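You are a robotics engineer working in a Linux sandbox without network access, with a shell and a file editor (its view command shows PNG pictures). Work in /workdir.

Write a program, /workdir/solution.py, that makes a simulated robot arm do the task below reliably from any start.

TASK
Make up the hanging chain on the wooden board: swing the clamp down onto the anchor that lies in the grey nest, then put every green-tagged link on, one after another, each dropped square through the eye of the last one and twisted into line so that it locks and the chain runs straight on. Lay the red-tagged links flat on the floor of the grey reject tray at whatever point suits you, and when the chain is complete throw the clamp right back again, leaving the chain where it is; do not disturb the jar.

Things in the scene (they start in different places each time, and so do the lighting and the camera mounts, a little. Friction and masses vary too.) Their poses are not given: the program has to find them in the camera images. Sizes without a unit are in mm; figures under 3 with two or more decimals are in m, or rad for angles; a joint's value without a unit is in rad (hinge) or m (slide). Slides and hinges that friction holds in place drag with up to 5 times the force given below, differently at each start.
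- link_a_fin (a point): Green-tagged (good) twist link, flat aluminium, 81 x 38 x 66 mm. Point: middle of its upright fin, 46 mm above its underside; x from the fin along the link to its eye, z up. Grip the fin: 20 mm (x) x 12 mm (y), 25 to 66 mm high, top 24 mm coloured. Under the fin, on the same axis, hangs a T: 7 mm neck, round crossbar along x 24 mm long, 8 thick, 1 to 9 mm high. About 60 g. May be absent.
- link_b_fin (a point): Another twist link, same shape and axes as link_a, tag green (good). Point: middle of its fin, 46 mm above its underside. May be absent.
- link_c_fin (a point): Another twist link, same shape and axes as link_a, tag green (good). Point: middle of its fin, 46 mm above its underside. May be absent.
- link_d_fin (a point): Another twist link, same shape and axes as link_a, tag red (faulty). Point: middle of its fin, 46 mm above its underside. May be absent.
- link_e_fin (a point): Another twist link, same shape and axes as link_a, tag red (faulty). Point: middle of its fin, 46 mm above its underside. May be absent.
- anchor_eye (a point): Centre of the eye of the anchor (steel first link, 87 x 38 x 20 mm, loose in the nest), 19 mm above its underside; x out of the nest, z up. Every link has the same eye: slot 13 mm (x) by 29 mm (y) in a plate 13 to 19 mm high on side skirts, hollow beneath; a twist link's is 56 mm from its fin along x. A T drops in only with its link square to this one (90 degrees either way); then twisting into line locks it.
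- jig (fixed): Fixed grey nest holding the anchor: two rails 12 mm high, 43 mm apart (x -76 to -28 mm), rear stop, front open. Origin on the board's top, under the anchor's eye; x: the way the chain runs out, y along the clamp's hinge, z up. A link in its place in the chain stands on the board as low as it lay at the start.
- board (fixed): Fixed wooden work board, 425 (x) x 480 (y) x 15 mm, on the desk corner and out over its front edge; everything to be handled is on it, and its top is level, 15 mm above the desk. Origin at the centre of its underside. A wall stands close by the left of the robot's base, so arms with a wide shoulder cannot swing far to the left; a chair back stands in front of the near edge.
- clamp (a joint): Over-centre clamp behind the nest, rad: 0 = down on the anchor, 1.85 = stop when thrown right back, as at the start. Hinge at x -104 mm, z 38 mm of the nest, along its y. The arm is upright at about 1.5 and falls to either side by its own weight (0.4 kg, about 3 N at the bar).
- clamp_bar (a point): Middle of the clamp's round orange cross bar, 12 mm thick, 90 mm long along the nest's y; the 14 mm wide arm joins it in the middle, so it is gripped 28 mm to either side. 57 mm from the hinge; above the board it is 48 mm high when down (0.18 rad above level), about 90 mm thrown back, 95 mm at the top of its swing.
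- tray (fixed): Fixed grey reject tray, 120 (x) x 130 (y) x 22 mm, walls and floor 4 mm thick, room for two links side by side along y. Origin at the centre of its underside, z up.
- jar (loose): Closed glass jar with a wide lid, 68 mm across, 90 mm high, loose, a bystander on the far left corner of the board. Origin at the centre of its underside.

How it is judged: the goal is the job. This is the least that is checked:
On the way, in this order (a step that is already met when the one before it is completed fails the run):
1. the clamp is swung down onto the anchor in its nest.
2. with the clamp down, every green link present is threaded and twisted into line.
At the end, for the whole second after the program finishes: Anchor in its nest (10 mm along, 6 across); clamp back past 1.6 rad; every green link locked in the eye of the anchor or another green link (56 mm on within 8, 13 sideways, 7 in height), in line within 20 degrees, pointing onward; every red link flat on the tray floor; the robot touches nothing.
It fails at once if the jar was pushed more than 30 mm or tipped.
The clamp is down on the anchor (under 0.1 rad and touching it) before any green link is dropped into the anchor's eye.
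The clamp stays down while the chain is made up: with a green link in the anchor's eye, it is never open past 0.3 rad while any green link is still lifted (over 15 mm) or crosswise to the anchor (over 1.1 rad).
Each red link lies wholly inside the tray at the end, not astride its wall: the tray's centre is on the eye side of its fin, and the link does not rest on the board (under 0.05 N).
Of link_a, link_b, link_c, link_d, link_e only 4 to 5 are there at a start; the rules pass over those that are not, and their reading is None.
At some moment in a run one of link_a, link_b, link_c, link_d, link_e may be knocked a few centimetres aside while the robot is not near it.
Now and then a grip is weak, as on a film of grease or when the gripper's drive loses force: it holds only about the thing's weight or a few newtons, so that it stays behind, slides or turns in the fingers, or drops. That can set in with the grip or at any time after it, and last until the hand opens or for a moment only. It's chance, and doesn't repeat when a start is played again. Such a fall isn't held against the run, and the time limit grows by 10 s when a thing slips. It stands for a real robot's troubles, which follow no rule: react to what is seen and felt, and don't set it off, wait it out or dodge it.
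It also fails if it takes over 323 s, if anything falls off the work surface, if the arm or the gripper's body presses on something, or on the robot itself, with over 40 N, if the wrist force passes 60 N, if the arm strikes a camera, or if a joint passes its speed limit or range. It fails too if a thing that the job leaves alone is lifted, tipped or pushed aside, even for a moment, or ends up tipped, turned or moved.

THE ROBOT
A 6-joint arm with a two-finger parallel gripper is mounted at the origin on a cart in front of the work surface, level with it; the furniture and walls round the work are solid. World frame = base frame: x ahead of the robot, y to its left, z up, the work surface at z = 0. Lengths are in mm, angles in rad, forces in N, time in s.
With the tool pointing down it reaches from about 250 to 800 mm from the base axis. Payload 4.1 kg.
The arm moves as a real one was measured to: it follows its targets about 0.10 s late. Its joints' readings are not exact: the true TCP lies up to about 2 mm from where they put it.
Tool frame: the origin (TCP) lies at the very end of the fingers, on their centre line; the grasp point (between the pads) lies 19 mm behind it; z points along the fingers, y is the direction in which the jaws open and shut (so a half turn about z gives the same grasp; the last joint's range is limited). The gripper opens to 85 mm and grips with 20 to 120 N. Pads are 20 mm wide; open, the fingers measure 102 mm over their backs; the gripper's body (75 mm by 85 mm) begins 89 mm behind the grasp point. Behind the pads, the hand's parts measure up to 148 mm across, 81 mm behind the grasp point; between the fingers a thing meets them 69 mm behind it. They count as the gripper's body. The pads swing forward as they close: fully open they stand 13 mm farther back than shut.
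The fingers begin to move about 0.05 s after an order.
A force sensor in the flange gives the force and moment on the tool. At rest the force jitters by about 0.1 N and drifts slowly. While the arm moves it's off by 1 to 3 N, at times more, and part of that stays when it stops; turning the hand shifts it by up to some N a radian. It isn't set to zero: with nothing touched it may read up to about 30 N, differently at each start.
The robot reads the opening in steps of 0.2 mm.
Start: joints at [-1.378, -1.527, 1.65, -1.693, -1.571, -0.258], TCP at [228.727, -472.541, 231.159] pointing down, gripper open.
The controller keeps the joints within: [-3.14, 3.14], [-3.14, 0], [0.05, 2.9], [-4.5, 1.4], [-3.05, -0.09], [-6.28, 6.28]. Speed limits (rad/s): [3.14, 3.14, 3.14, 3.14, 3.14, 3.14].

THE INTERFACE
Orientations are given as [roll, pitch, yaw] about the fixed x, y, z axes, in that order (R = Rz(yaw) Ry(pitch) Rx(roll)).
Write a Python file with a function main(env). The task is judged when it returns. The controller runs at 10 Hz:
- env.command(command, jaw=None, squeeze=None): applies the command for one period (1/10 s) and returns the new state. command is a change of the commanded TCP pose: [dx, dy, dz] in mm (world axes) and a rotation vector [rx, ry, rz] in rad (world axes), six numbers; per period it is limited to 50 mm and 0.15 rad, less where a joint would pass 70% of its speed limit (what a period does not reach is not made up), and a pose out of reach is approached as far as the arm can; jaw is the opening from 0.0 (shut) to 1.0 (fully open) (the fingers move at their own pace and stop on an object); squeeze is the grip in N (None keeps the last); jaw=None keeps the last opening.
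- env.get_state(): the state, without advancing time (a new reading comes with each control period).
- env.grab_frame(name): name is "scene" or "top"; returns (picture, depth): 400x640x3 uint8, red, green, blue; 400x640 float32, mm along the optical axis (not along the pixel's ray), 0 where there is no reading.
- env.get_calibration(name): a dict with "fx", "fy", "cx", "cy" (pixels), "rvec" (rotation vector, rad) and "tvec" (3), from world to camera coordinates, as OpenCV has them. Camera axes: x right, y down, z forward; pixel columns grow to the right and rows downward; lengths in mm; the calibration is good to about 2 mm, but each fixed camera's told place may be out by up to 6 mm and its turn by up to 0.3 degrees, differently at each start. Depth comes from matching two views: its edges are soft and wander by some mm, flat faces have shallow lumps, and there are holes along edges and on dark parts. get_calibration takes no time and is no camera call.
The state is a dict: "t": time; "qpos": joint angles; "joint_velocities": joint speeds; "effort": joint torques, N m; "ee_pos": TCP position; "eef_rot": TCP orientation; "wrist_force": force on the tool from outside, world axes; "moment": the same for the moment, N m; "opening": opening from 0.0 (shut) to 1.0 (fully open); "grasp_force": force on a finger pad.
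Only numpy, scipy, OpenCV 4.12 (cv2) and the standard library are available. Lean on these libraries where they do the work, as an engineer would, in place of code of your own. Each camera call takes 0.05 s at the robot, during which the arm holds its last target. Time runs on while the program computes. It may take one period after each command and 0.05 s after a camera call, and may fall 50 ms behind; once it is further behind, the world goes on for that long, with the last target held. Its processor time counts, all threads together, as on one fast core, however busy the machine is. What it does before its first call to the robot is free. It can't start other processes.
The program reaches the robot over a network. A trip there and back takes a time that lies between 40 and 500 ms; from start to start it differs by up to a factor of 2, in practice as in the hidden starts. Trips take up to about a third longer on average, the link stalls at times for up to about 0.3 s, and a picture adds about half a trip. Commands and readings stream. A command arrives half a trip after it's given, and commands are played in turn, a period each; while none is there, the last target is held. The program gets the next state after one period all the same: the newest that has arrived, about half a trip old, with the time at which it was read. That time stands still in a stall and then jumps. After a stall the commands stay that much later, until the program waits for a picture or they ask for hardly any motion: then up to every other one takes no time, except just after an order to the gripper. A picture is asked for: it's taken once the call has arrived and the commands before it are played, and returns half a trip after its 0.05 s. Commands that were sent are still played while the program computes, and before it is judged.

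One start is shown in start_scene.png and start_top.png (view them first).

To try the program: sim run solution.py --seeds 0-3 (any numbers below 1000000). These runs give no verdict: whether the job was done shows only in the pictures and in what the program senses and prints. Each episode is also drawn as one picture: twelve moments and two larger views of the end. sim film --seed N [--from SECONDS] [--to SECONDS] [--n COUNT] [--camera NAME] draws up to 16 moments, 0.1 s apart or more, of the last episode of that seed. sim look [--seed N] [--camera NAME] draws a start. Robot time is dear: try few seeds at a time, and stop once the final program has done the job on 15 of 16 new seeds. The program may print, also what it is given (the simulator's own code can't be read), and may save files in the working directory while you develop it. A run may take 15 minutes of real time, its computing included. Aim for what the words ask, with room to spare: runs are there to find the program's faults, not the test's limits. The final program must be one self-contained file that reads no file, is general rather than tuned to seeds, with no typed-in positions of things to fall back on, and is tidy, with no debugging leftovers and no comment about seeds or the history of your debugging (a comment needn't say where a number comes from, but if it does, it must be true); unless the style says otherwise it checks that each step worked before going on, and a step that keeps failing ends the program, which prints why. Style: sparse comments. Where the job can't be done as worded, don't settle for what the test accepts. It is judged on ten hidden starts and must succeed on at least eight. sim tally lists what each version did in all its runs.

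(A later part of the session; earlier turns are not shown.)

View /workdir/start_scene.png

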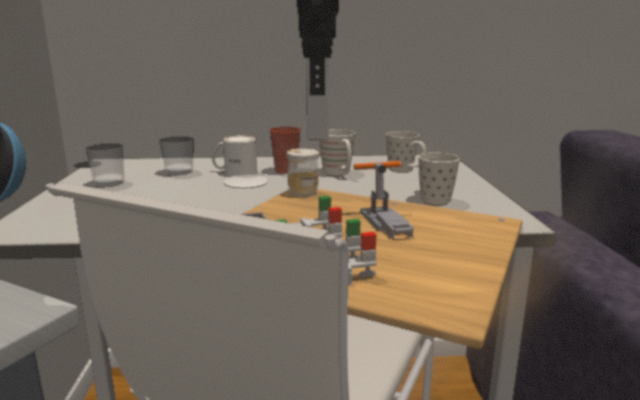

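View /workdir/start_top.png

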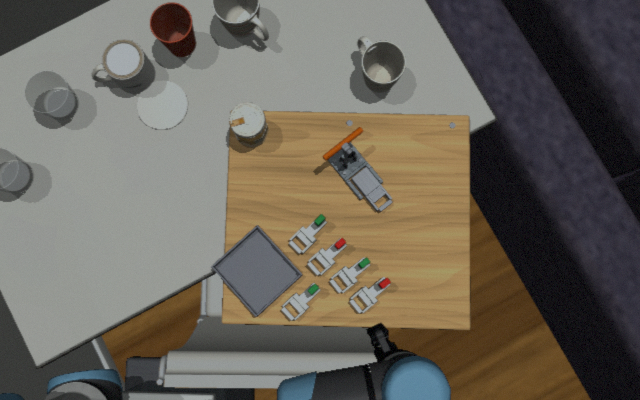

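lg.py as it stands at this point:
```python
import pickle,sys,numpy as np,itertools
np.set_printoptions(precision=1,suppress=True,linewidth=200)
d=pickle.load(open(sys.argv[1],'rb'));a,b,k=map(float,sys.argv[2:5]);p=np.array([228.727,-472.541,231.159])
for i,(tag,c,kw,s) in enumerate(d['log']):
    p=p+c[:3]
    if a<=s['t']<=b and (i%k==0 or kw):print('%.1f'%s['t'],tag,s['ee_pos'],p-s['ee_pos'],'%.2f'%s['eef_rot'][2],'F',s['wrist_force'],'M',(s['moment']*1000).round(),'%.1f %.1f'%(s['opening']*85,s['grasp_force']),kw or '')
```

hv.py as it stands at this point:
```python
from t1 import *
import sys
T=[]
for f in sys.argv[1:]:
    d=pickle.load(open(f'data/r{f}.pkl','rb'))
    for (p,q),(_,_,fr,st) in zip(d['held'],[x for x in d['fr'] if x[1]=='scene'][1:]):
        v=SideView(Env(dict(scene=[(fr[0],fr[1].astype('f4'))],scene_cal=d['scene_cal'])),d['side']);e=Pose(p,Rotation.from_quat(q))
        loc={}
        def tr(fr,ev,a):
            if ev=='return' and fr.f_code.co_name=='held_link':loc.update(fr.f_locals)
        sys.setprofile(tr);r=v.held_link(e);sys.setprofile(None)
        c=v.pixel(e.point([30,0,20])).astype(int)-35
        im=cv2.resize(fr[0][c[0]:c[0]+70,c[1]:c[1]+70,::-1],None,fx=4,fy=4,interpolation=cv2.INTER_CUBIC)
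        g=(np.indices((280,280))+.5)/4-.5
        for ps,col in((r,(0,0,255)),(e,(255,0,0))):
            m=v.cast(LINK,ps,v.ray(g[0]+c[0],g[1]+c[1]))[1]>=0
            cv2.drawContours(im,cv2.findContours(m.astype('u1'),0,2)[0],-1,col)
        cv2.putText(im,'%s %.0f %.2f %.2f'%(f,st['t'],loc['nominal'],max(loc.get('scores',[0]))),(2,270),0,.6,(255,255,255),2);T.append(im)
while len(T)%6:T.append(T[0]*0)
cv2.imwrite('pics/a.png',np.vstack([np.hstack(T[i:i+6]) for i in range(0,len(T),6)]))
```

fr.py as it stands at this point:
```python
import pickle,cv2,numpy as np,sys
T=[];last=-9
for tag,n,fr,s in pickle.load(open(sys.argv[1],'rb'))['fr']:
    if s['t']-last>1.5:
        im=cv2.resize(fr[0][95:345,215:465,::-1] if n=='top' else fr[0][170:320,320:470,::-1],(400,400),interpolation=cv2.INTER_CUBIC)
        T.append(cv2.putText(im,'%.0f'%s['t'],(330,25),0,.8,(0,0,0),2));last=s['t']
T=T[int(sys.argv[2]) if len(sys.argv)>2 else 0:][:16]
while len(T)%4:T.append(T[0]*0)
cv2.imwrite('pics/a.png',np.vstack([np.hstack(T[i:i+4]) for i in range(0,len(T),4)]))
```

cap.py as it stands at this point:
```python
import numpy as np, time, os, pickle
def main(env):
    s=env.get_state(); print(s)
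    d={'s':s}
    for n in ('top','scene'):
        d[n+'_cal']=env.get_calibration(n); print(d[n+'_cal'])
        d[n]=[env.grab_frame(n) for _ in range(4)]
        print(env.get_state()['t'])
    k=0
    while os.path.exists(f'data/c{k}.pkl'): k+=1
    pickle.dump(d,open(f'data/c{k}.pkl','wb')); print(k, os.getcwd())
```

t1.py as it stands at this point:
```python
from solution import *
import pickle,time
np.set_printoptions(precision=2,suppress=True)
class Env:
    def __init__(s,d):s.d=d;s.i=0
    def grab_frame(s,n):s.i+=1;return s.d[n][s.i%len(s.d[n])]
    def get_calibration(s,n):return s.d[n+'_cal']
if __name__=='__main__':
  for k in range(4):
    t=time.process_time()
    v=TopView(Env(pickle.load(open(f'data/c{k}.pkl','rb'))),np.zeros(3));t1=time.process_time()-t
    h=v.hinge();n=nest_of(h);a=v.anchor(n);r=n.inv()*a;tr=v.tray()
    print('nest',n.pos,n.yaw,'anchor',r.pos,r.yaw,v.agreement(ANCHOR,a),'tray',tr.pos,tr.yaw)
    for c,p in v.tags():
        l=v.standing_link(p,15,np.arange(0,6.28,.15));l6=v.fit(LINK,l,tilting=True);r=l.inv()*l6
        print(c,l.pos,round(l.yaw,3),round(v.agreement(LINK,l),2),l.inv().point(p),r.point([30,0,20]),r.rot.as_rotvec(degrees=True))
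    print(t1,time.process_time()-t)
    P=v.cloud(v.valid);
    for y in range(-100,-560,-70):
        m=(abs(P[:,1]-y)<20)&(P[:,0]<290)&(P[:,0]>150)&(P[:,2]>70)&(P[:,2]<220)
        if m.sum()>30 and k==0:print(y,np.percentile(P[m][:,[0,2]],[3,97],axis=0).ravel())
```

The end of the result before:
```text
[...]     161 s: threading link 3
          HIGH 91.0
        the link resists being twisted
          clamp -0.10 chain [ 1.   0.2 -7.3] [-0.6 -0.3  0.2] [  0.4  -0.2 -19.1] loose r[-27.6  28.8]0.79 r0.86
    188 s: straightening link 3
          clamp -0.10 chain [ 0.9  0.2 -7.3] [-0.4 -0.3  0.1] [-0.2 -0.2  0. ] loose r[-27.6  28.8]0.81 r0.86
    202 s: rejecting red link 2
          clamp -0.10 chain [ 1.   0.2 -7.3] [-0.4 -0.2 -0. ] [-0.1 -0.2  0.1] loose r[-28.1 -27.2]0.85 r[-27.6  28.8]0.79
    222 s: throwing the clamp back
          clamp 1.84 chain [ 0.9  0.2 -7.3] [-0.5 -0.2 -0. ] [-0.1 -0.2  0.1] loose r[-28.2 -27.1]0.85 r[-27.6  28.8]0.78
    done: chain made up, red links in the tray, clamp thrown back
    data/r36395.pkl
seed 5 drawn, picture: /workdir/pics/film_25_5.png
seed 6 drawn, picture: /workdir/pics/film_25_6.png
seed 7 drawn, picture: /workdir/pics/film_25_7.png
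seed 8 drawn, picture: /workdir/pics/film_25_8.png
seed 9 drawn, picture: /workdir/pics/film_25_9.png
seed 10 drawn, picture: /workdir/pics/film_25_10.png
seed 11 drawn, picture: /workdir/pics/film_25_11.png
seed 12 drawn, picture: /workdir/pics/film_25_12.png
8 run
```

```bash
cd /workdir; python3 lg.py data/r33868.pkl 67 72 3; echo; python3 lg.py data/r34195.pkl 102 106 2; cat > pk.py <<'E'
import pickle,sys,numpy as np
from scipy.spatial.transform import Rotation as R
np.set_printoptions(precision=1,suppress=True,linewidth=200)
for f in sys.argv[1:]:
    L=[x[3] for x in pickle.load(open(f'data/r{f}.pkl','rb'))['log']]
    F=np.array([s['wrist_force'] for s in L]);M=R.from_euler('xyz',[s['eef_rot'] for s in L]).as_matrix()
    A=np.concatenate([M[:,:,:2],np.tile(np.eye(3),(len(L),1,1))],2);w=np.ones(len(L),bool)
    for _ in range(4):
        c=np.linalg.lstsq(A[w].reshape(-1,5),F[w].ravel(),rcond=None)[0];r=F-A@c;n=np.linalg.norm(r,axis=1);w=n<4
    print(f,c,np.median(n).round(2),[(round(L[i]['t'],1),r[i]) for i in range(len(L)) if n[i]>9 and n[i]==n[max(i-15,0):i+15].max()])
E
python3 pk.py 33868 34195 35170 36395 33444 36726; python3 hv.py 33444; cp pics/a.png pics/b.png; python3 fr.py data/r34195.pkl; sim film --seed 8 --from 103 --to 105 --n 4
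```

View /workdir/pics/a.png

View /workdir/pics/b.png

```text
67.2  [ 534.2 -471.    59.4] [ 0.  -0.  -2.1] -0.90 F [ 0.1 -6.4 -1.7] M [-452.  -13.  -83.] 10.5 27.9 
67.5  [ 534.2 -471.1   57.3] [ 0. -0. -2.] -0.90 F [ 0.5 -6.5 -1.4] M [-436.  -26.  -91.] 10.5 27.9 
67.8  [ 534.2 -471.1   55.2] [ 0. -0. -2.] -0.90 F [ 0.3 -6.3 -1.1] M [-440.  -27.  -88.] 10.5 27.9 
68.1  [ 534.2 -471.1   53.2] [ 0.  -0.  -0.7] -0.90 F [ 0.5 -6.2 -1.5] M [-447.  -25.  -97.] 10.5 27.9 
68.9  [ 534.2 -471.    52.4] [ 0.  -0.1  0.1] -0.90 F [ 0.2 -6.6 -1.2] M [-457.  -16.  -91.] 10.5 27.9 
69.2  [ 534.2 -471.1   52.4] [ 0.  -0.   0.1] -0.88 F [-0.3 -7.  -1.9] M [-476.  -26.  -82.] 10.5 27.9 
69.5  [ 534.2 -471.    52.4] [ 0.  -0.   0.1] -0.68 F [-0.2 -6.7 -1.6] M [-508.  -17.  -18.] 10.5 27.9 
69.8  [ 534.2 -471.    52.4] [ 0.  -0.   0.1] -0.48 F [-0.2 -7.9 -2. ] M [-523.   15.   58.] 10.5 27.9 
70.1  [ 534.2 -471.    52.4] [ 0.  -0.   0.1] -0.28 F [-1.2 -7.5 -1. ] M [-481.   29.  127.] 10.5 27.9 
70.4  [ 534.2 -471.    52.4] [ 0.  -0.1  0.1] -0.07 F [-0.9 -8.  -1.5] M [-524.  -15.  183.] 10.5 27.9 
70.7  [ 534.2 -471.    52.4] [ 0.  -0.1  0.1] 0.13 F [-0.9 -8.5 -1.2] M [-541.   18.  265.] 10.5 27.9 
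71.0  [ 534.2 -471.    52.4] [ 0.  -0.   0.1] 0.34 F [ -1.2 -10.   -1.5] M [-633.   16.  354.] 10.5 27.9 
71.3  [ 534.2 -471.    52.4] [ 0.1 -0.   0.1] 0.40 F [-0.2 -8.8 -2.3] M [-609.  -46.  344.] 10.5 27.9 
71.4  [ 534.2 -471.    52.4] [ 0.  -0.   0.1] 0.32 F [-1.  -9.3 -1.7] M [-607.  -15.  329.] 10.5 27.8 {'jaw': 0.2823529411764706}
71.6  [ 534.2 -471.    52.4] [ 0.  -0.   0.1] 0.20 F [-0.8 -9.1 -1.8] M [-600.    8.  284.] 15.3 0.0 
71.9  [ 534.2 -471.1   52.5] [-0.  -0.  15.5] 0.19 F [-0.4 -9.2 -1.2] M [-594.    3.  283.] 24.0 0.0 

102.2  [ 460.8 -364.3  138.8] [ 9.6  4.5 -8.2] -1.18 F [-0.3  0.2  3.9] M [100. -68.  15.] 25.9 0.0 
102.4  [ 470.  -360.   134.1] [  0.4   0.2 -29.2] -1.19 F [-0.6  0.8  4.4] M [ 98. -51.  17.] 25.9 0.0 
102.6  [ 470.5 -360.   117.1] [ -0.1   0.1 -28.2] -1.19 F [-1.1 -0.2  4.5] M [ 72. -17.  16.] 25.9 0.0 
102.8  [ 470.3 -359.7   93.9] [ 0.1 -0.1 -4.9] -1.19 F [-0.3  0.3  4.1] M [ 86. -13.  10.] 25.9 0.0 
103.0  [ 470.4 -359.8   89. ] [ 0.  -0.1  0. ] -1.19 F [-0.7  0.3  5.2] M [ 88. -21.  11.] 25.9 0.0 
103.2  [ 470.4 -359.8   89. ] [ 0. -0. -1.] -1.19 F [-0.5 -0.1  5. ] M [ 83. -19.  10.] 25.9 0.0 
103.4  [ 470.4 -359.8   88.7] [-0.   0.  -2.7] -1.19 F [-0.5 -0.   5.3] M [ 94. -11.  13.] 25.9 0.0 
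103.5  [ 470.4 -359.8   87. ] [ 0.   0.  -3.1] -1.19 F [-1.1 -0.5  4.7] M [ 88. -10.  17.] 25.9 0.0 
103.8  [ 470.4 -359.8   84.8] [ 0.   0.  -2.8] -1.19 F [-0.8  0.5  4.7] M [ 82. -11.  10.] 25.9 0.0 
104.0  [ 470.4 -359.8   82.9] [ 0.  -0.  -2.9] -1.19 F [-0.5  0.5  5. ] M [ 74. -14.  11.] 25.9 0.0 
104.2  [ 470.4 -359.8   80.9] [ 0.  -0.  -2.9] -1.19 F [-0.3  0.9  4.8] M [ 87. -14.  12.] 25.9 0.0 
104.4  [ 470.6 -360.1   79.2] [-0.2  0.2 -3.2] -1.19 F [ 1.2 -0.6  7.7] M [-331. -403.   45.] 25.9 1.6 
104.5  [ 471.1 -360.6   78. ] [-0.7  0.7 -2. ] -1.19 F [ 3.4 -2.3 13. ] M [-938. -982.  108.] 25.9 4.3 
104.8  [ 471.3 -360.8   77.5] [-0.9  1.   1.5] -1.19 F [ 3.3 -1.4 16.7] M [-885. -924.   94.] 25.9 6.2 
104.9  [ 471.2 -360.8   77.8] [-0.8  0.9  1.2] -1.19 F [ 3.1 -1.5 13.4] M [-842. -896.   93.] 25.9 4.4 {'jaw': 0.3052576112412178}
105.0  [ 471.  -360.5   78.5] [-0.6  0.6  5.8] -1.19 F [ 1.9 -1.4  9.4] M [-549. -635.   68.] 25.9 2.5 
105.2  [ 470.4 -359.8   80.7] [ 0. -0. 35.] -1.19 F [-0.2  0.3  3.7] M [79.  2. -0.] 25.9 0.0 
105.4  [ 470.3 -359.8  100.5] [ 0.1 -0.1 34.5] -1.19 F [-0.5  0.6  3.2] M [ 64. -11.  12.] 25.9 0.0 
105.6  [ 470.6 -360.1  130.4] [-10.6  -4.6   8.7] -1.19 F [-0.5  0.1  4.6] M [ 65. -21.   6.] 25.9 0.0 
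105.8  [ 466.2 -361.8  136.6] [-35.7 -16.7  14.3] -1.19 F [-0.1  0.2  4.1] M [106. -71.  -1.] 25.9 0.0 
105.9  [ 448.6 -370.   143.6] [-61.7 -28.8  24.6] -1.18 F [0.3 0.6 4.1] M [ 113. -102.    8.] 25.9 0.0 
33868 [-2.7 -0.3  1.9 -8.7 -1.2] 0.7 [(140.4, array([ 10. , -20.4,  38.1])), (214.7, array([-10.3,  -2.4,   7.3]))]
34195 [2.8 5.  3.2 4.8 4.3] 0.7 [(104.8, array([ 3.6, -1.8, 12.4])), (113.5, array([ 3.9, -2.7, 12.5])), (122.3, array([ 4. , -2.7, 12.4])), (131.2, array([ 3.2, -2.6, 12.4])), (139.7, array([ 3.8, -3.1, 12.3]))]
35170 [-1.3  1.7  3.8  8.2  5.3] 0.67 [(224.6, array([-10. ,  -3.1,   6.9]))]
36395 [-0.3  1.5  3.3  7.2 -1.7] 0.73 [(232.1, array([ 3.8, -2.3, -8.4])), (233.6, array([ 2.3, -4. , -9.1])), (239.8, array([-11.1,  -3.3,   8.9]))]
33444 [ 1.9 -2.2 -5.8 -1.2 -4.1] 0.68 [(15.0, array([ 0.1,  1. , 12.5])), (224.6, array([-9.1, -3.7,  6.6]))]
36726 [-2.8 -3.2 -4.4  3.1  0.6] 0.73 [(186.4, array([ 2.8, -5.5, -6.7]))]
picture: /workdir/pics/part_3_8.png
```

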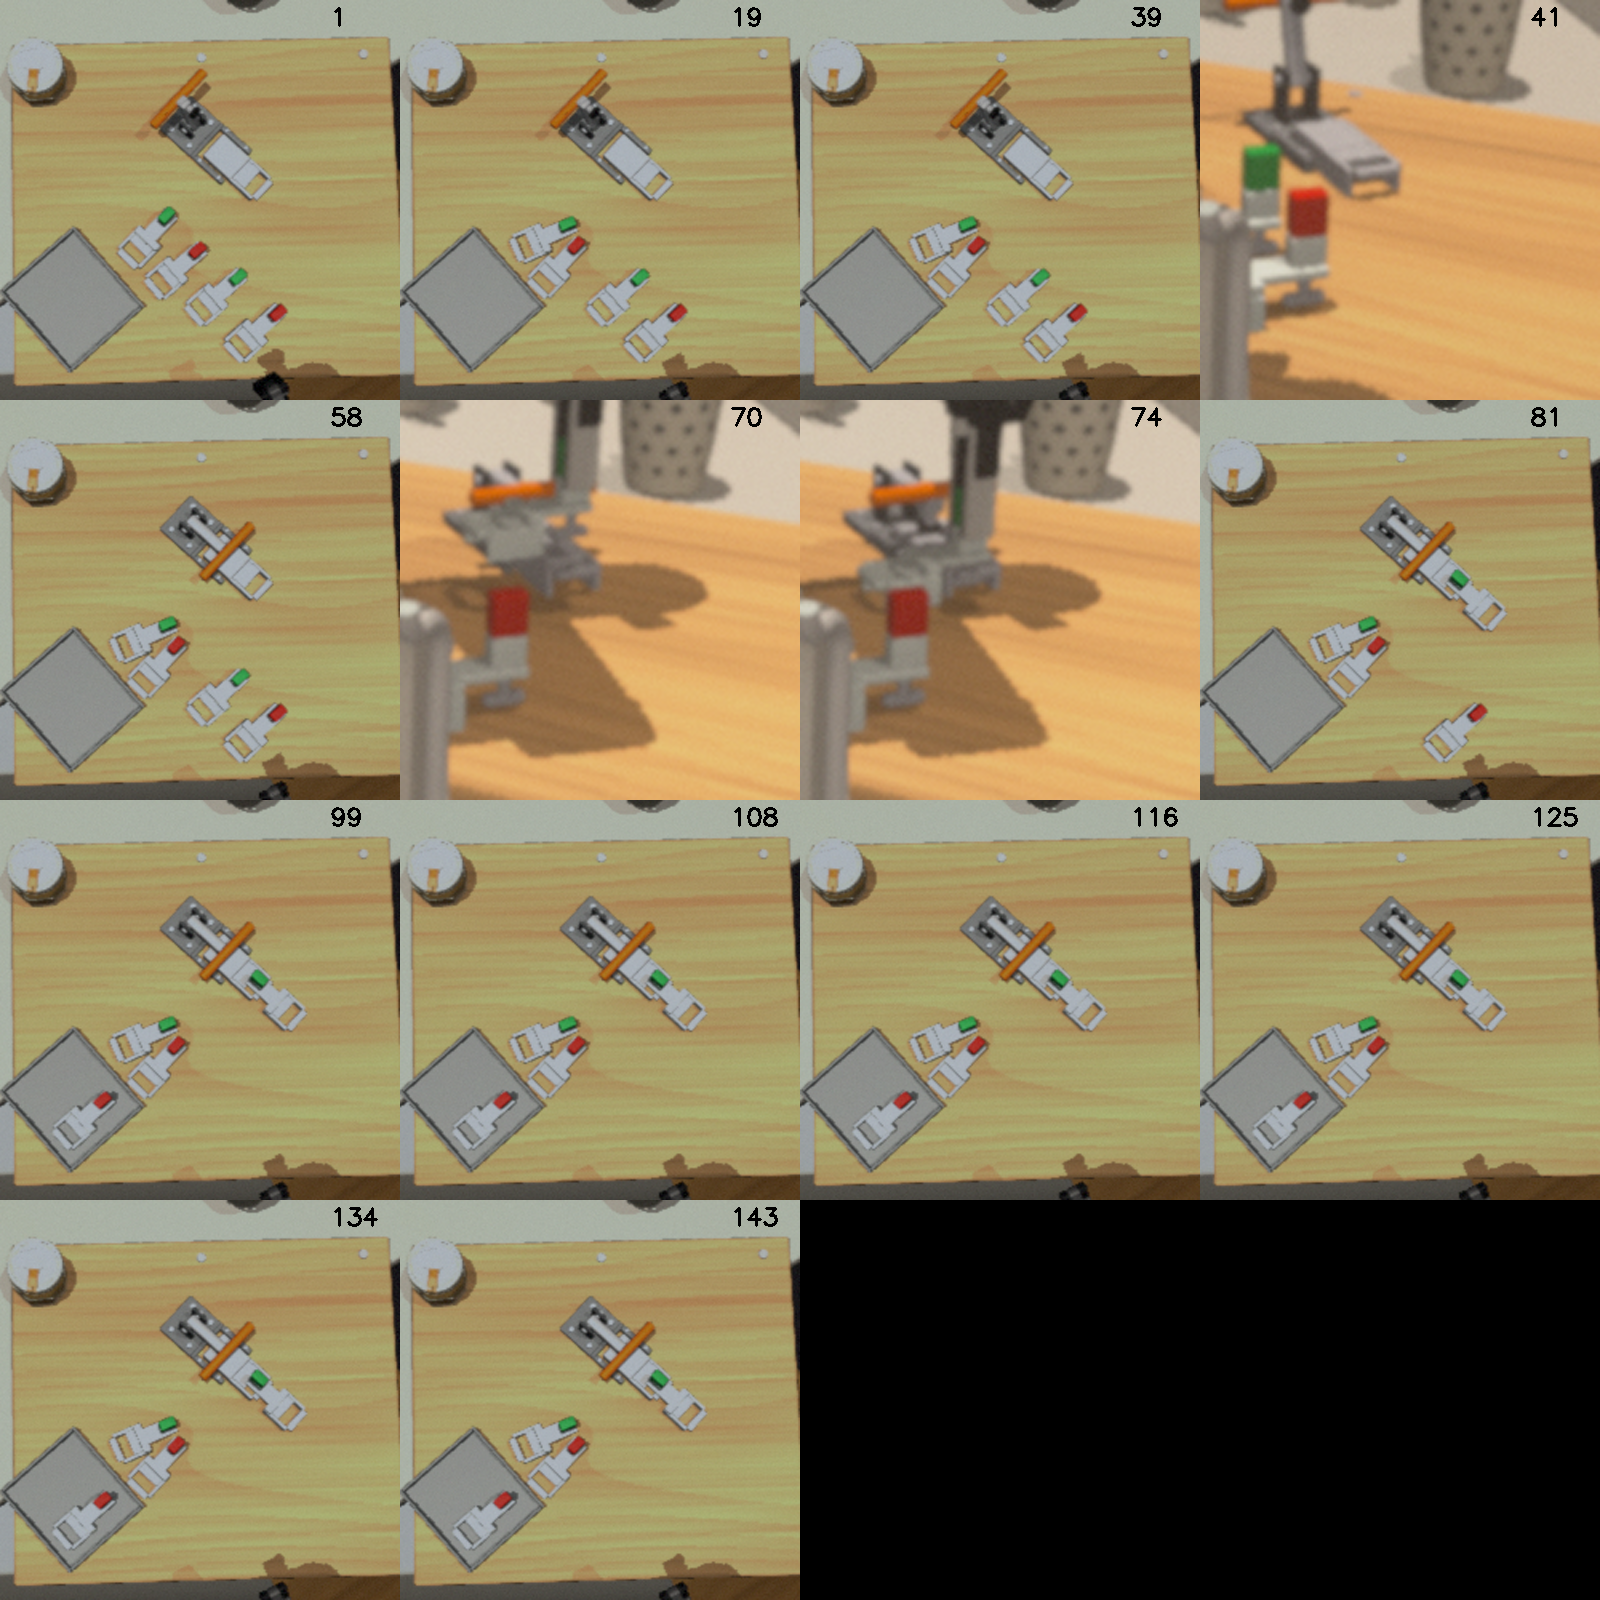

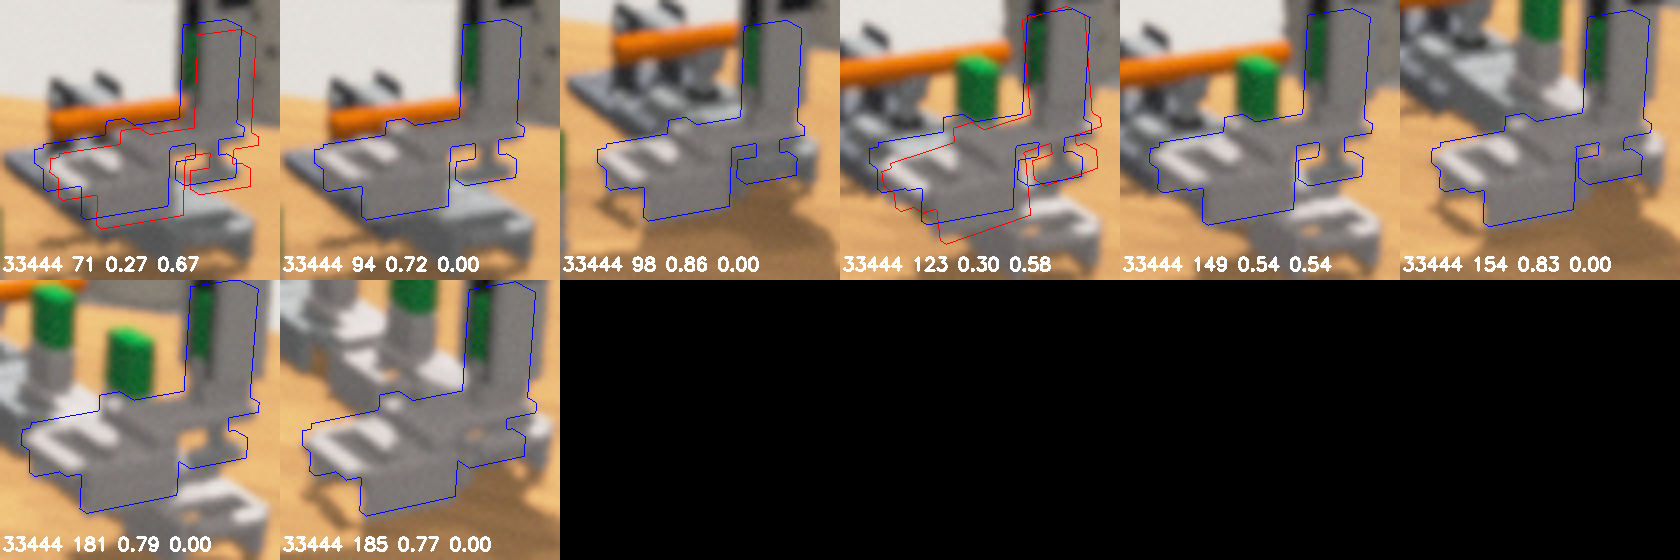

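```bash
cd /workdir; python3 lg.py data/r33868.pkl 137.6 141.6 1; python3 fr.py data/r33868.pkl 11; cat > cap.py <<'E'
import pickle
def main(env):
    d={}
    for n in ('top','scene'):
        d[n+'_cal']=env.get_calibration(n);d[n]=[env.grab_frame(n)]
    pickle.dump(d,open('data/s%d.pkl'%(abs(d['top_cal']['tvec'][0])*1000),'wb'))
E
sim run cap.py --seeds 100-139 | tail -1
cat > t3.py <<'E'
from t1 import *
import glob
S={}
def add(k,c):
    if len(c):c=np.median(c,0);S.setdefault(k,[]).append([c[0]/c[1],c[0]/c[2],c[1]/c[2],(c[1]-c[2])/(c[0]-c[2]+1e-3),c.max()])
T=[]
for f in sorted(glob.glob('data/s*.pkl')):
    e=Env(pickle.load(open(f,'rb')));T.append(cv2.resize(e.d['top'][0][0][95:345,205:485,::-1],(224,200)))
    try:
        v=TopView(e,np.zeros(3));n=v.nest();a=v.anchor(n);tr=v.tray();L=[v.loose_link(c,t,15) for c,t in v.tags()]
        s=SideView(e,np.zeros(3));b=n.point(bar_point(v.clamp_angle(n)));o=s.offset(b);s.origin+=o
        def at(v,p):q=v.pixel(np.array(p)).round().astype(int);return v.rgb[q[:,0],q[:,1]]
        for nm,w in(('top',v),('side',s)):
            add(nm+' bar',at(w,[b+n.rot.apply([0,y,0]) for y in(-35,-30,-25,25,30,35)]));W=n.point([[x,y,0] for x in range(40,160,3) for y in range(0,60,3)]);add(nm+' wood',at(w,W));add(nm+' grey',at(w,a.point([[-x,0,20] for x in range(30,60,5)])))
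            q=w.pixel(W).round().astype(int);S.setdefault(nm+' frac',[]).append([w.colour('wood')[q[:,0],q[:,1]].mean()])
        for l in L:add(l.colour,at(v,[l.pose.point([0,0,65])]))
        S.setdefault('misc',[]).append([len(L),all(l.standing for l in L),min(v.agreement(LINK,l.pose) for l in L),v.agreement(ANCHOR,a),v.clamp_angle(n),np.linalg.norm(o),*(n.inv()*a).pos[:2],n.yaw,cv2.contourArea(v.board)/1e3,v.inside_board(a.point([183,0,0]))])
    except Exception as x:print(f,repr(x))
for k,x in S.items():print(k,np.min(x,0),np.max(x,0))
cv2.imwrite('pics/b.png',np.vstack([np.hstack(T[i:i+8]) for i in range(0,40,8)]))
E
python3 t3.py
```

View /workdir/pics/a.png

View /workdir/pics/b.png

```text
137.6  [ 414.  -464.5   84.9] [-0.   0.   0.1] -0.91 F [ 1.  -6.3 -1.4] M [-445.  -51. -110.] 9.7 31.9 
137.7  [ 414.  -464.5   85. ] [ 0. -0.  0.] -0.91 F [ 1.  -6.7 -1.8] M [-448.  -34. -103.] 9.7 31.9 
137.8  [ 413.9 -464.5   84.9] [1.3 2.  0.1] -0.91 F [ 1.  -6.5 -1.8] M [-449.  -44. -102.] 9.7 31.9 
137.9  [ 414.  -464.5   85. ] [5.1 7.9 0. ] -0.91 F [ 0.9 -6.  -1.8] M [-448.  -37. -104.] 9.7 31.9 
138.0  [ 414.  -464.4   84.9] [10.9 16.7  0. ] -0.91 F [ 0.5 -6.7 -1.9] M [-494.  -17. -104.] 9.7 31.9 
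138.1  [ 415.2 -462.6   85. ] [16.9 26.   0. ] -0.91 F [ 0.1 -7.1 -1.9] M [-544.   31.  -91.] 9.7 31.9 
138.2  [ 419.1 -456.4   84.9] [20.6 31.5  0.1] -0.91 F [ 0.4 -6.8 -1.7] M [-524.   22.  -92.] 9.7 31.9 
138.3  [ 424.8 -447.9   84.9] [22.1 33.9  0.1] -0.90 F [ 0.1 -6.6 -1. ] M [-479.   38.  -67.] 9.7 31.9 
138.4  [ 431.7 -437.2   84.9] [21.  32.2  0. ] -0.90 F [ 1.  -6.8 -2.3] M [-467.   -0.  -83.] 9.7 31.9 
138.5  [ 439.2 -425.8   85. ] [17.3 26.6  0. ] -0.90 F [ 0.7 -6.9 -1.5] M [-462.  -21.  -93.] 9.7 31.9 
138.6  [ 445.7 -415.8   84.9] [12.1 18.7  0.1] -0.90 F [ 0.6 -6.1 -2.4] M [-429.   -9.  -71.] 9.7 31.9 
138.7  [ 451.2 -407.3   85. ] [ 6.6 10.2  0. ] -0.89 F [ 0.2 -5.8 -1.5] M [-369.  -58.  -86.] 9.7 31.9 
138.8  [ 455.7 -400.4   85. ] [2.2 3.3 0. ] -0.89 F [ 0.4 -6.  -2.3] M [-400.  -51.  -81.] 9.7 31.9 
138.9  [ 457.1 -398.3   84.9] [0.8 1.1 0. ] -0.89 F [ 0.7 -5.7 -2.3] M [-391.  -46.  -84.] 9.7 31.9 
139.0  [ 457.8 -397.1   85. ] [0. 0. 0.] -0.89 F [ 0.7 -6.3 -2.3] M [-466.  -22.  -89.] 9.7 31.9 
139.1  [ 457.8 -397.1   84.9] [ 0.  -0.   0.1] -0.89 F [ 0.7 -6.5 -2.2] M [-464.  -20.  -86.] 9.7 31.9 
139.2  [ 457.8 -397.1   85. ] [-0.6  1.   0. ] -0.89 F [ 0.5 -6.2 -2.2] M [-457.  -18.  -83.] 9.7 31.9 
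139.3  [ 457.8 -397.1   85. ] [-2.6  4.3  0. ] -0.89 F [ 0.6 -6.3 -2. ] M [-459.  -21.  -90.] 9.7 31.9 
139.4  [ 457.7 -396.9   84.9] [-5.6  9.4  0.1] -0.89 F [ 0.7 -6.3 -2.2] M [-500.  -28.  -91.] 9.7 31.9 
139.5  [ 457.1 -395.9   84.9] [-9.2 15.4  0. ] -0.89 F [ 0.7 -6.8 -1.9] M [-509.  -42.  -97.] 9.7 31.9 
139.6  [ 455.1 -392.7   84.9] [-12.4  20.9   0.1] -0.89 F [ 0.4 -6.7 -2.3] M [-519.  -54.  -96.] 9.7 31.9 
139.7  [ 453.  -389.    84.9] [-16.2  27.2   0.1] -0.89 F [ 0.4 -6.8 -1.8] M [-479.  -37.  -76.] 9.7 31.9 
139.8  [ 448.  -380.7   85. ] [-17.8  29.8   0. ] -0.89 F [ 0.6 -7.2 -1.7] M [-484.  -28.  -79.] 9.7 31.9 
139.9  [ 445.1 -375.8   84.9] [-21.8  36.5   0.1] -0.89 F [ 0.2 -6.9 -1.6] M [-504.  -16.  -73.] 9.7 31.9 
140.0  [ 437.  -362.3   85. ] [-20.7  34.7   0. ] -0.89 F [ 0.2 -7.7 -1.4] M [-489.  -48. -106.] 9.7 31.9 
140.1  [ 432.9 -355.3   85.1] [-23.6  39.3  -0.1] -0.89 F [  4.2 -12.7   0.3] M [-2342. -1340.     7.] 9.7 32.1 
140.2  [ 425.8 -343.5   88.1] [-23.   38.5  -3.1] -0.89 F [ 10.1 -24.1  18.3] M [-6076. -3096.    37.] 9.7 33.7 
140.3  [ 421.6 -336.9   88.3] [-24.8  41.8  -3.3] -0.89 F [  9.  -24.2  19.4] M [-5931. -2574.   -12.] 9.7 33.3 
140.4  [ 412.3 -321.6   89.4] [-20.6  35.3  -4.4] -0.88 F [ 10.4 -26.8  36.8] M [-6868. -2608.  -172.] 9.7 31.9 
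140.5  [ 406.5 -311.4   88.9] [-19.1  32.1  -3.9] -0.88 F [  5.6 -15.8  32. ] M [-3622. -1640.  -137.] 8.7 24.5 
140.6  [ 397.6 -296.4   86. ] [-13.4  22.4  -1. ] -0.88 F [ 0.2 -6.1 -2.9] M [-349.   48.  -96.] 0.0 0.0 
140.7  [ 392.2 -287.2   85.1] [-9.8 16.3 -0.1] -0.88 F [ 0.  -5.7 -0.6] M [-385.   12.  -76.] 0.0 0.0 
140.8  [ 387.9 -280.    85.1] [-6.2 10.3 -0.1] -0.88 F [ 1.4 -6.  -1.2] M [-402.  -25. -100.] 0.0 0.0 
140.9  [ 385.4 -275.8   85. ] [-3.7  6.1 -0.1] -0.88 F [ 1.  -6.2 -1.2] M [-387.   -9.  -93.] 0.0 0.0 
141.0  [ 383.  -271.8   85. ] [-1.2  2.  -0. ] -0.88 F [ 0.5 -6.3 -1.1] M [-398.    3.  -95.] 0.0 0.0 
141.1  [ 381.9 -270.1   85. ] [-0.2  0.3 -0. ] -0.88 F [ 0.2 -6.5 -0.8] M [-392.    5.  -84.] 0.0 0.0 
141.2  [ 381.8 -269.8   85. ] [-0.1  0.1 -0. ] -0.88 F [ 0.7 -6.2 -0.9] M [-436.   -8.  -77.] 0.0 0.0 
141.3  [ 381.7 -269.8   85. ] [ 0.  0. -0.] -0.88 F [ 0.5 -6.5 -0.9] M [-425.  -27.  -91.] 0.0 0.0 
141.4  [ 381.7 -269.8   85. ] [-0.  0. -0.] -0.88 F [ 0.5 -6.4 -1.2] M [-423.  -25.  -91.] 0.0 0.0 {'jaw': 0.2823529411764706}
141.5  [ 381.7 -269.7   85. ] [ 0. -0.  0.] -0.88 F [ 0.5 -6.6 -0.9] M [-423.  -21.  -88.] 0.0 0.0 
40 run
data/s353750.pkl Failure('the tray is not in view')
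top bar [  1.57   3.74   2.09   0.38 124.5 ] [  2.05  11.32   5.73   0.55 226.5 ]
top wood [  1.09   1.64   1.39   0.51 127.  ] [  1.33   2.08   1.56   0.79 199.  ]
top grey [ 0.91  0.9   0.94 -2.5  96.5 ] [  1.03   1.04   1.03   1.8  205.5 ]
top frac [0.74] [1.]
side bar [  1.88   4.4    2.29   0.38 102.5 ] [  2.19  20.8   10.05   0.49 217.  ]
side wood [  1.22   1.91   1.48   0.5  126.  ] [  1.4    2.35   1.71   0.64 237.  ]
side grey [    0.97     0.98     0.95 -2500.      72.5 ] [  1.06   1.13   1.09  17.03 206.  ]
side frac [1.] [1.]
green [  0.27   0.54   1.59 -26.01  69.  ] [  0.62   1.13   2.14   6.14 171.  ]
red [ 2.75  3.09  1.    0.   81.  ] [  8.8   26.5    3.25   0.14 202.  ]
misc [  4.     1.     0.81   0.88   1.69   1.35  -0.67  -2.08  -2.49 192.97
  23.22] [  5.     1.     0.87   0.93   1.85  13.42   5.1    1.17  -2.31 345.76
  67.03]
```

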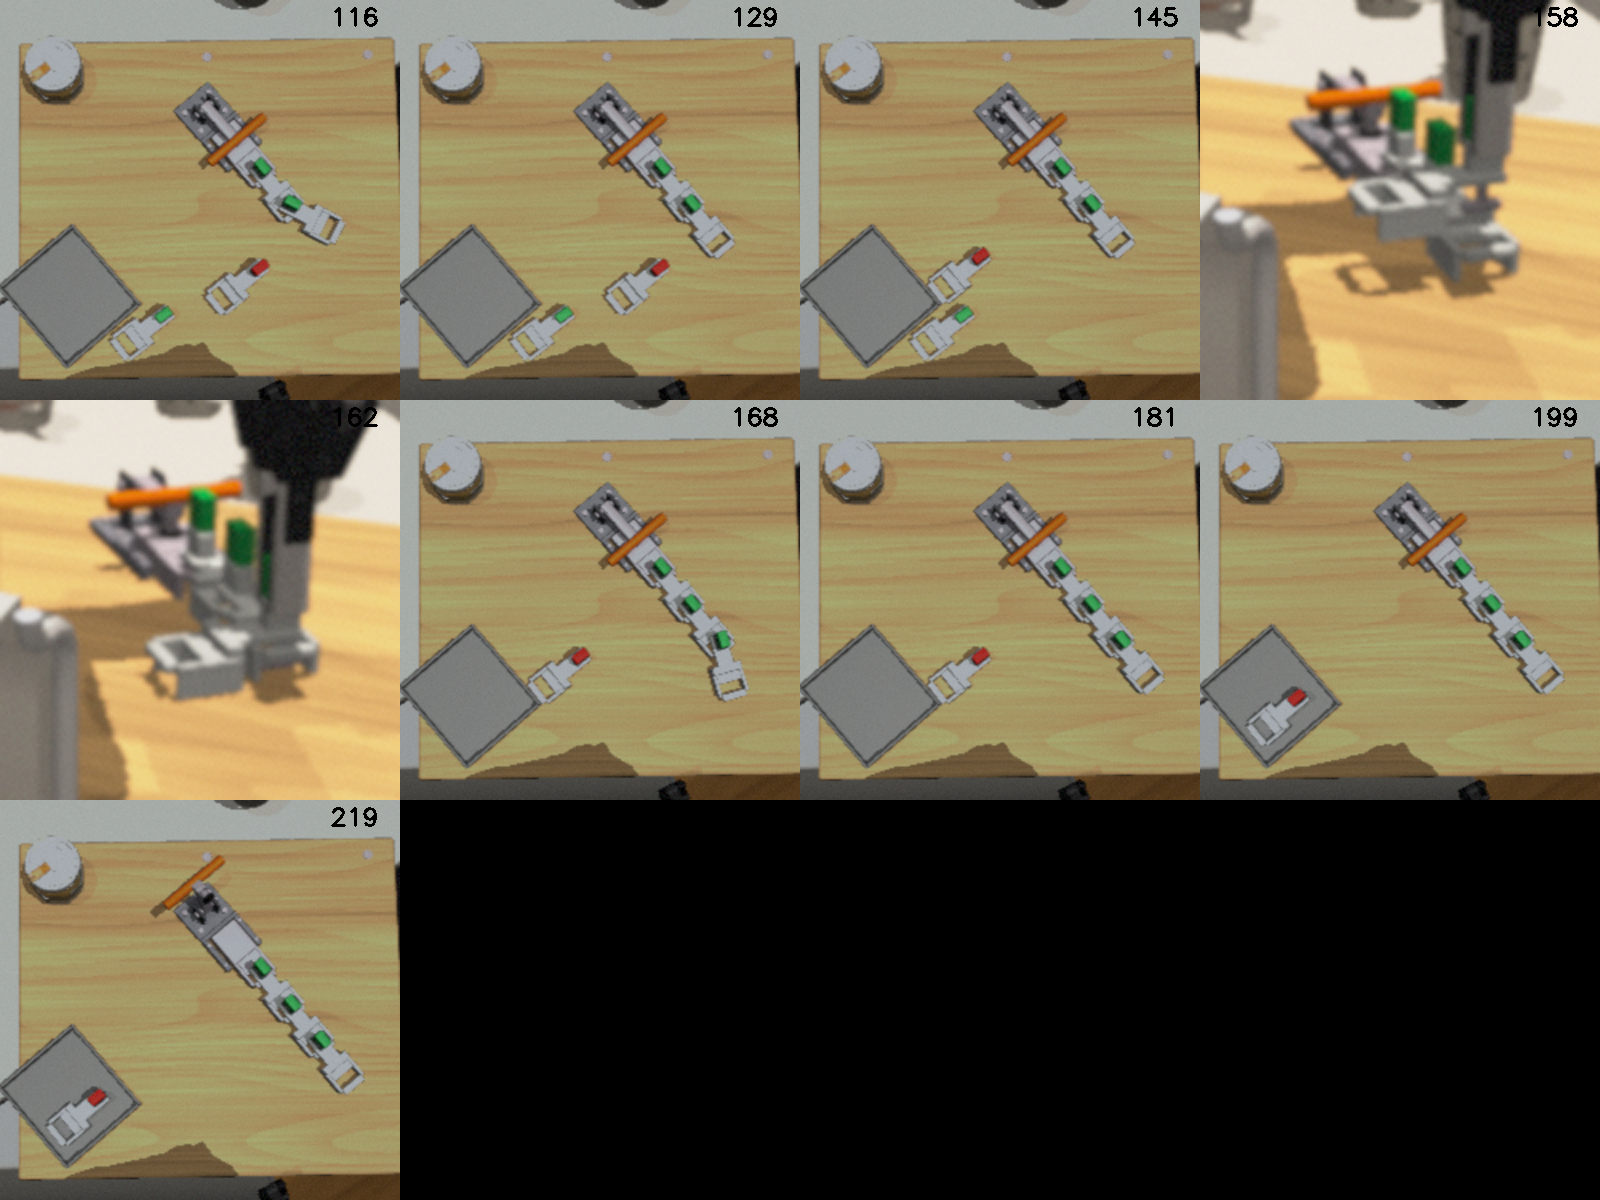

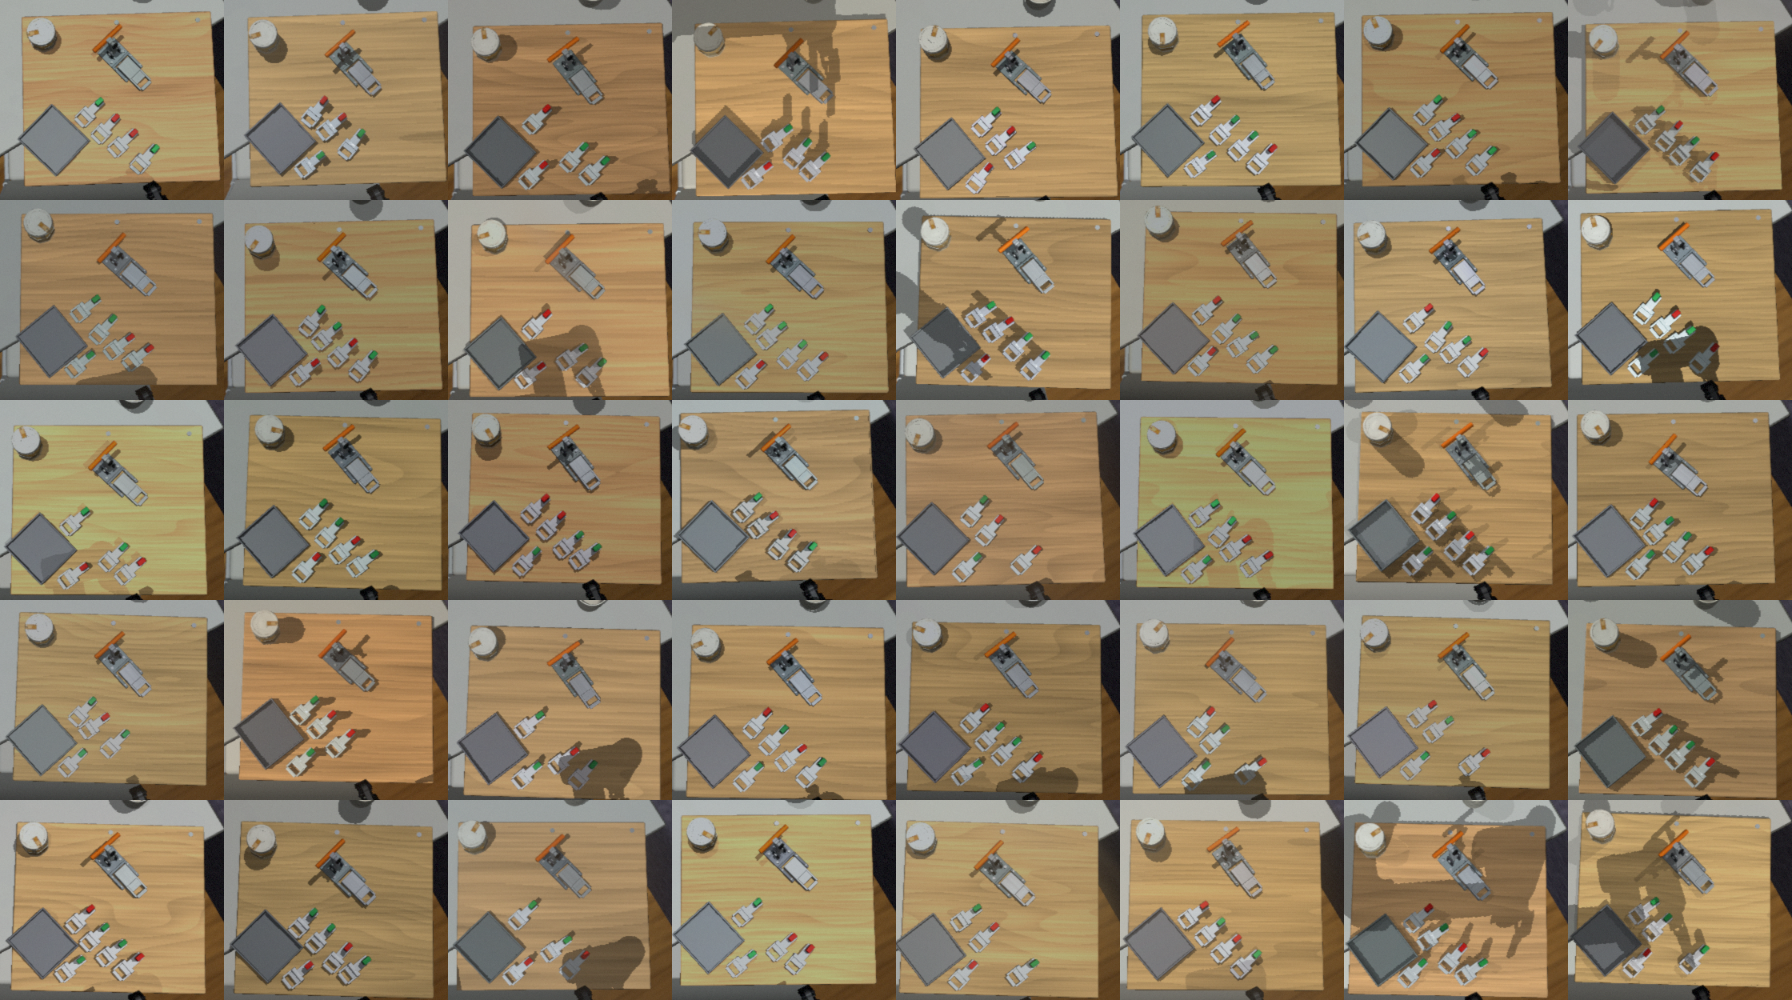

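```bash
cd /workdir; cat > cue.py <<'E'
import pickle,glob,numpy as np
for f in sorted(glob.glob('data/r*.pkl')):
    L=pickle.load(open(f,'rb'))['log'];i=0;ok=[]
    ix=[i for i,x in enumerate(L) if 'jaw' in x[2]]
    for a,b in zip(ix,ix[1:]):
        if L[a][2]['jaw']==0 and L[a][2]['squeeze']>20:
            a=next((i for i in range(a,b) if np.abs(L[i][1]).max()>1e-6),None)
            if not a:continue
            g=np.array([[x[3]['t'],x[3]['opening']*85,x[3]['grasp_force']] for x in L[a-1:b]]);d=abs(g-g[0])[:,1:]
            if d[:,0].max()>.25 or d[:,1].max()>1.2:
                k=np.argmax((d>[.25,1.2]).any(1));print(f,'%.1f +%.1f'%(g[0,0],g[k,0]-g[0,0]),g[0,1:].round(1),' '.join('%.1f/%.0f'%tuple(x[1:]) for x in g[k:k+12]),g[-1].round(1))
            else:ok.append(d.max(0))
    print('   quiet',len(ok),np.max(ok,0).round(2))
E
python3 cue.py; cat > t4.py <<'E'
from t1 import *
v=TopView(Env(pickle.load(open('data/s353750.pkl','rb'))),np.zeros(3))
floor = ~v.wood & (abs(ndimage.median_filter(v.height, 3) - TRAY_FLOOR) < 7)
cv2.imwrite('pics/a.png',cv2.resize(np.hstack([v.rgb[190:350,190:350,::-1]]+[np.dstack([m[190:350,190:350]*255.]*3) for m in(floor,ndimage.binary_opening(floor,iterations=3),v.valid)]).astype('u1'),None,fx=2,fy=2))
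E
python3 t4.py
```

View /workdir/pics/a.png

```text
   quiet 8 [0.  0.4]
data/r33444.pkl 112.6 +1.8 [10.5 28.1] 10.1/31 10.1/33 10.1/33 10.1/33 10.1/33 10.1/33 10.1/33 10.1/33 10.1/33 10.1/33 10.1/33 10.1/33 [128.7  10.1  32.6]
   quiet 5 [0.   1.08]
data/r33459.pkl 95.5 +0.9 [11.9  1.5] 0.6/0 0.0/0 0.0/0 0.0/0 [96.7  0.   0. ]
   quiet 4 [0.   0.22]
data/r33798.pkl 135.0 +1.5 [10.5 28.1] 11.3/12 10.1/33 10.1/33 10.1/33 10.1/33 10.1/33 10.1/33 10.1/33 10.1/33 10.1/33 10.1/33 10.1/33 [144.8  10.1  33.7]
   quiet 3 [0.   0.19]
data/r33868.pkl 46.3 +0.8 [11.9  1.7] 4.8/0 0.0/0 0.0/0 0.0/0 [47.4  0.   0. ]
data/r33868.pkl 136.6 +0.7 [11.9  2.9] 9.7/32 9.7/32 9.7/32 9.7/32 9.7/32 9.7/32 9.7/32 9.7/32 9.7/32 9.7/32 9.7/32 9.7/32 [141.3   0.    0. ]
   quiet 7 [0.   0.21]
   quiet 4 [0.   0.25]
data/r34113.pkl 107.9 +0.6 [11.7  6.7] 10.3/33 10.3/33 10.3/33 10.3/33 10.3/33 10.3/33 10.3/33 10.3/33 10.3/33 10.3/33 10.3/33 10.3/33 [119.1  10.3  32.6]
   quiet 4 [0.   0.21]
   quiet 2 [0.   0.18]
   quiet 4 [0.   0.26]
   quiet 6 [0.   0.22]
   quiet 5 [0.   0.22]
data/r36395.pkl 96.4 +0.1 [10.5 26.9] 11.9/3 11.9/3 11.9/3 11.9/3 11.9/3 11.9/2 11.7/3 11.7/3 0.6/0 0.0/0 0.0/0 0.0/0 [97.6  0.   0. ]
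   quiet 7 [0.   0.21]
   quiet 5 [0.   0.24]
```

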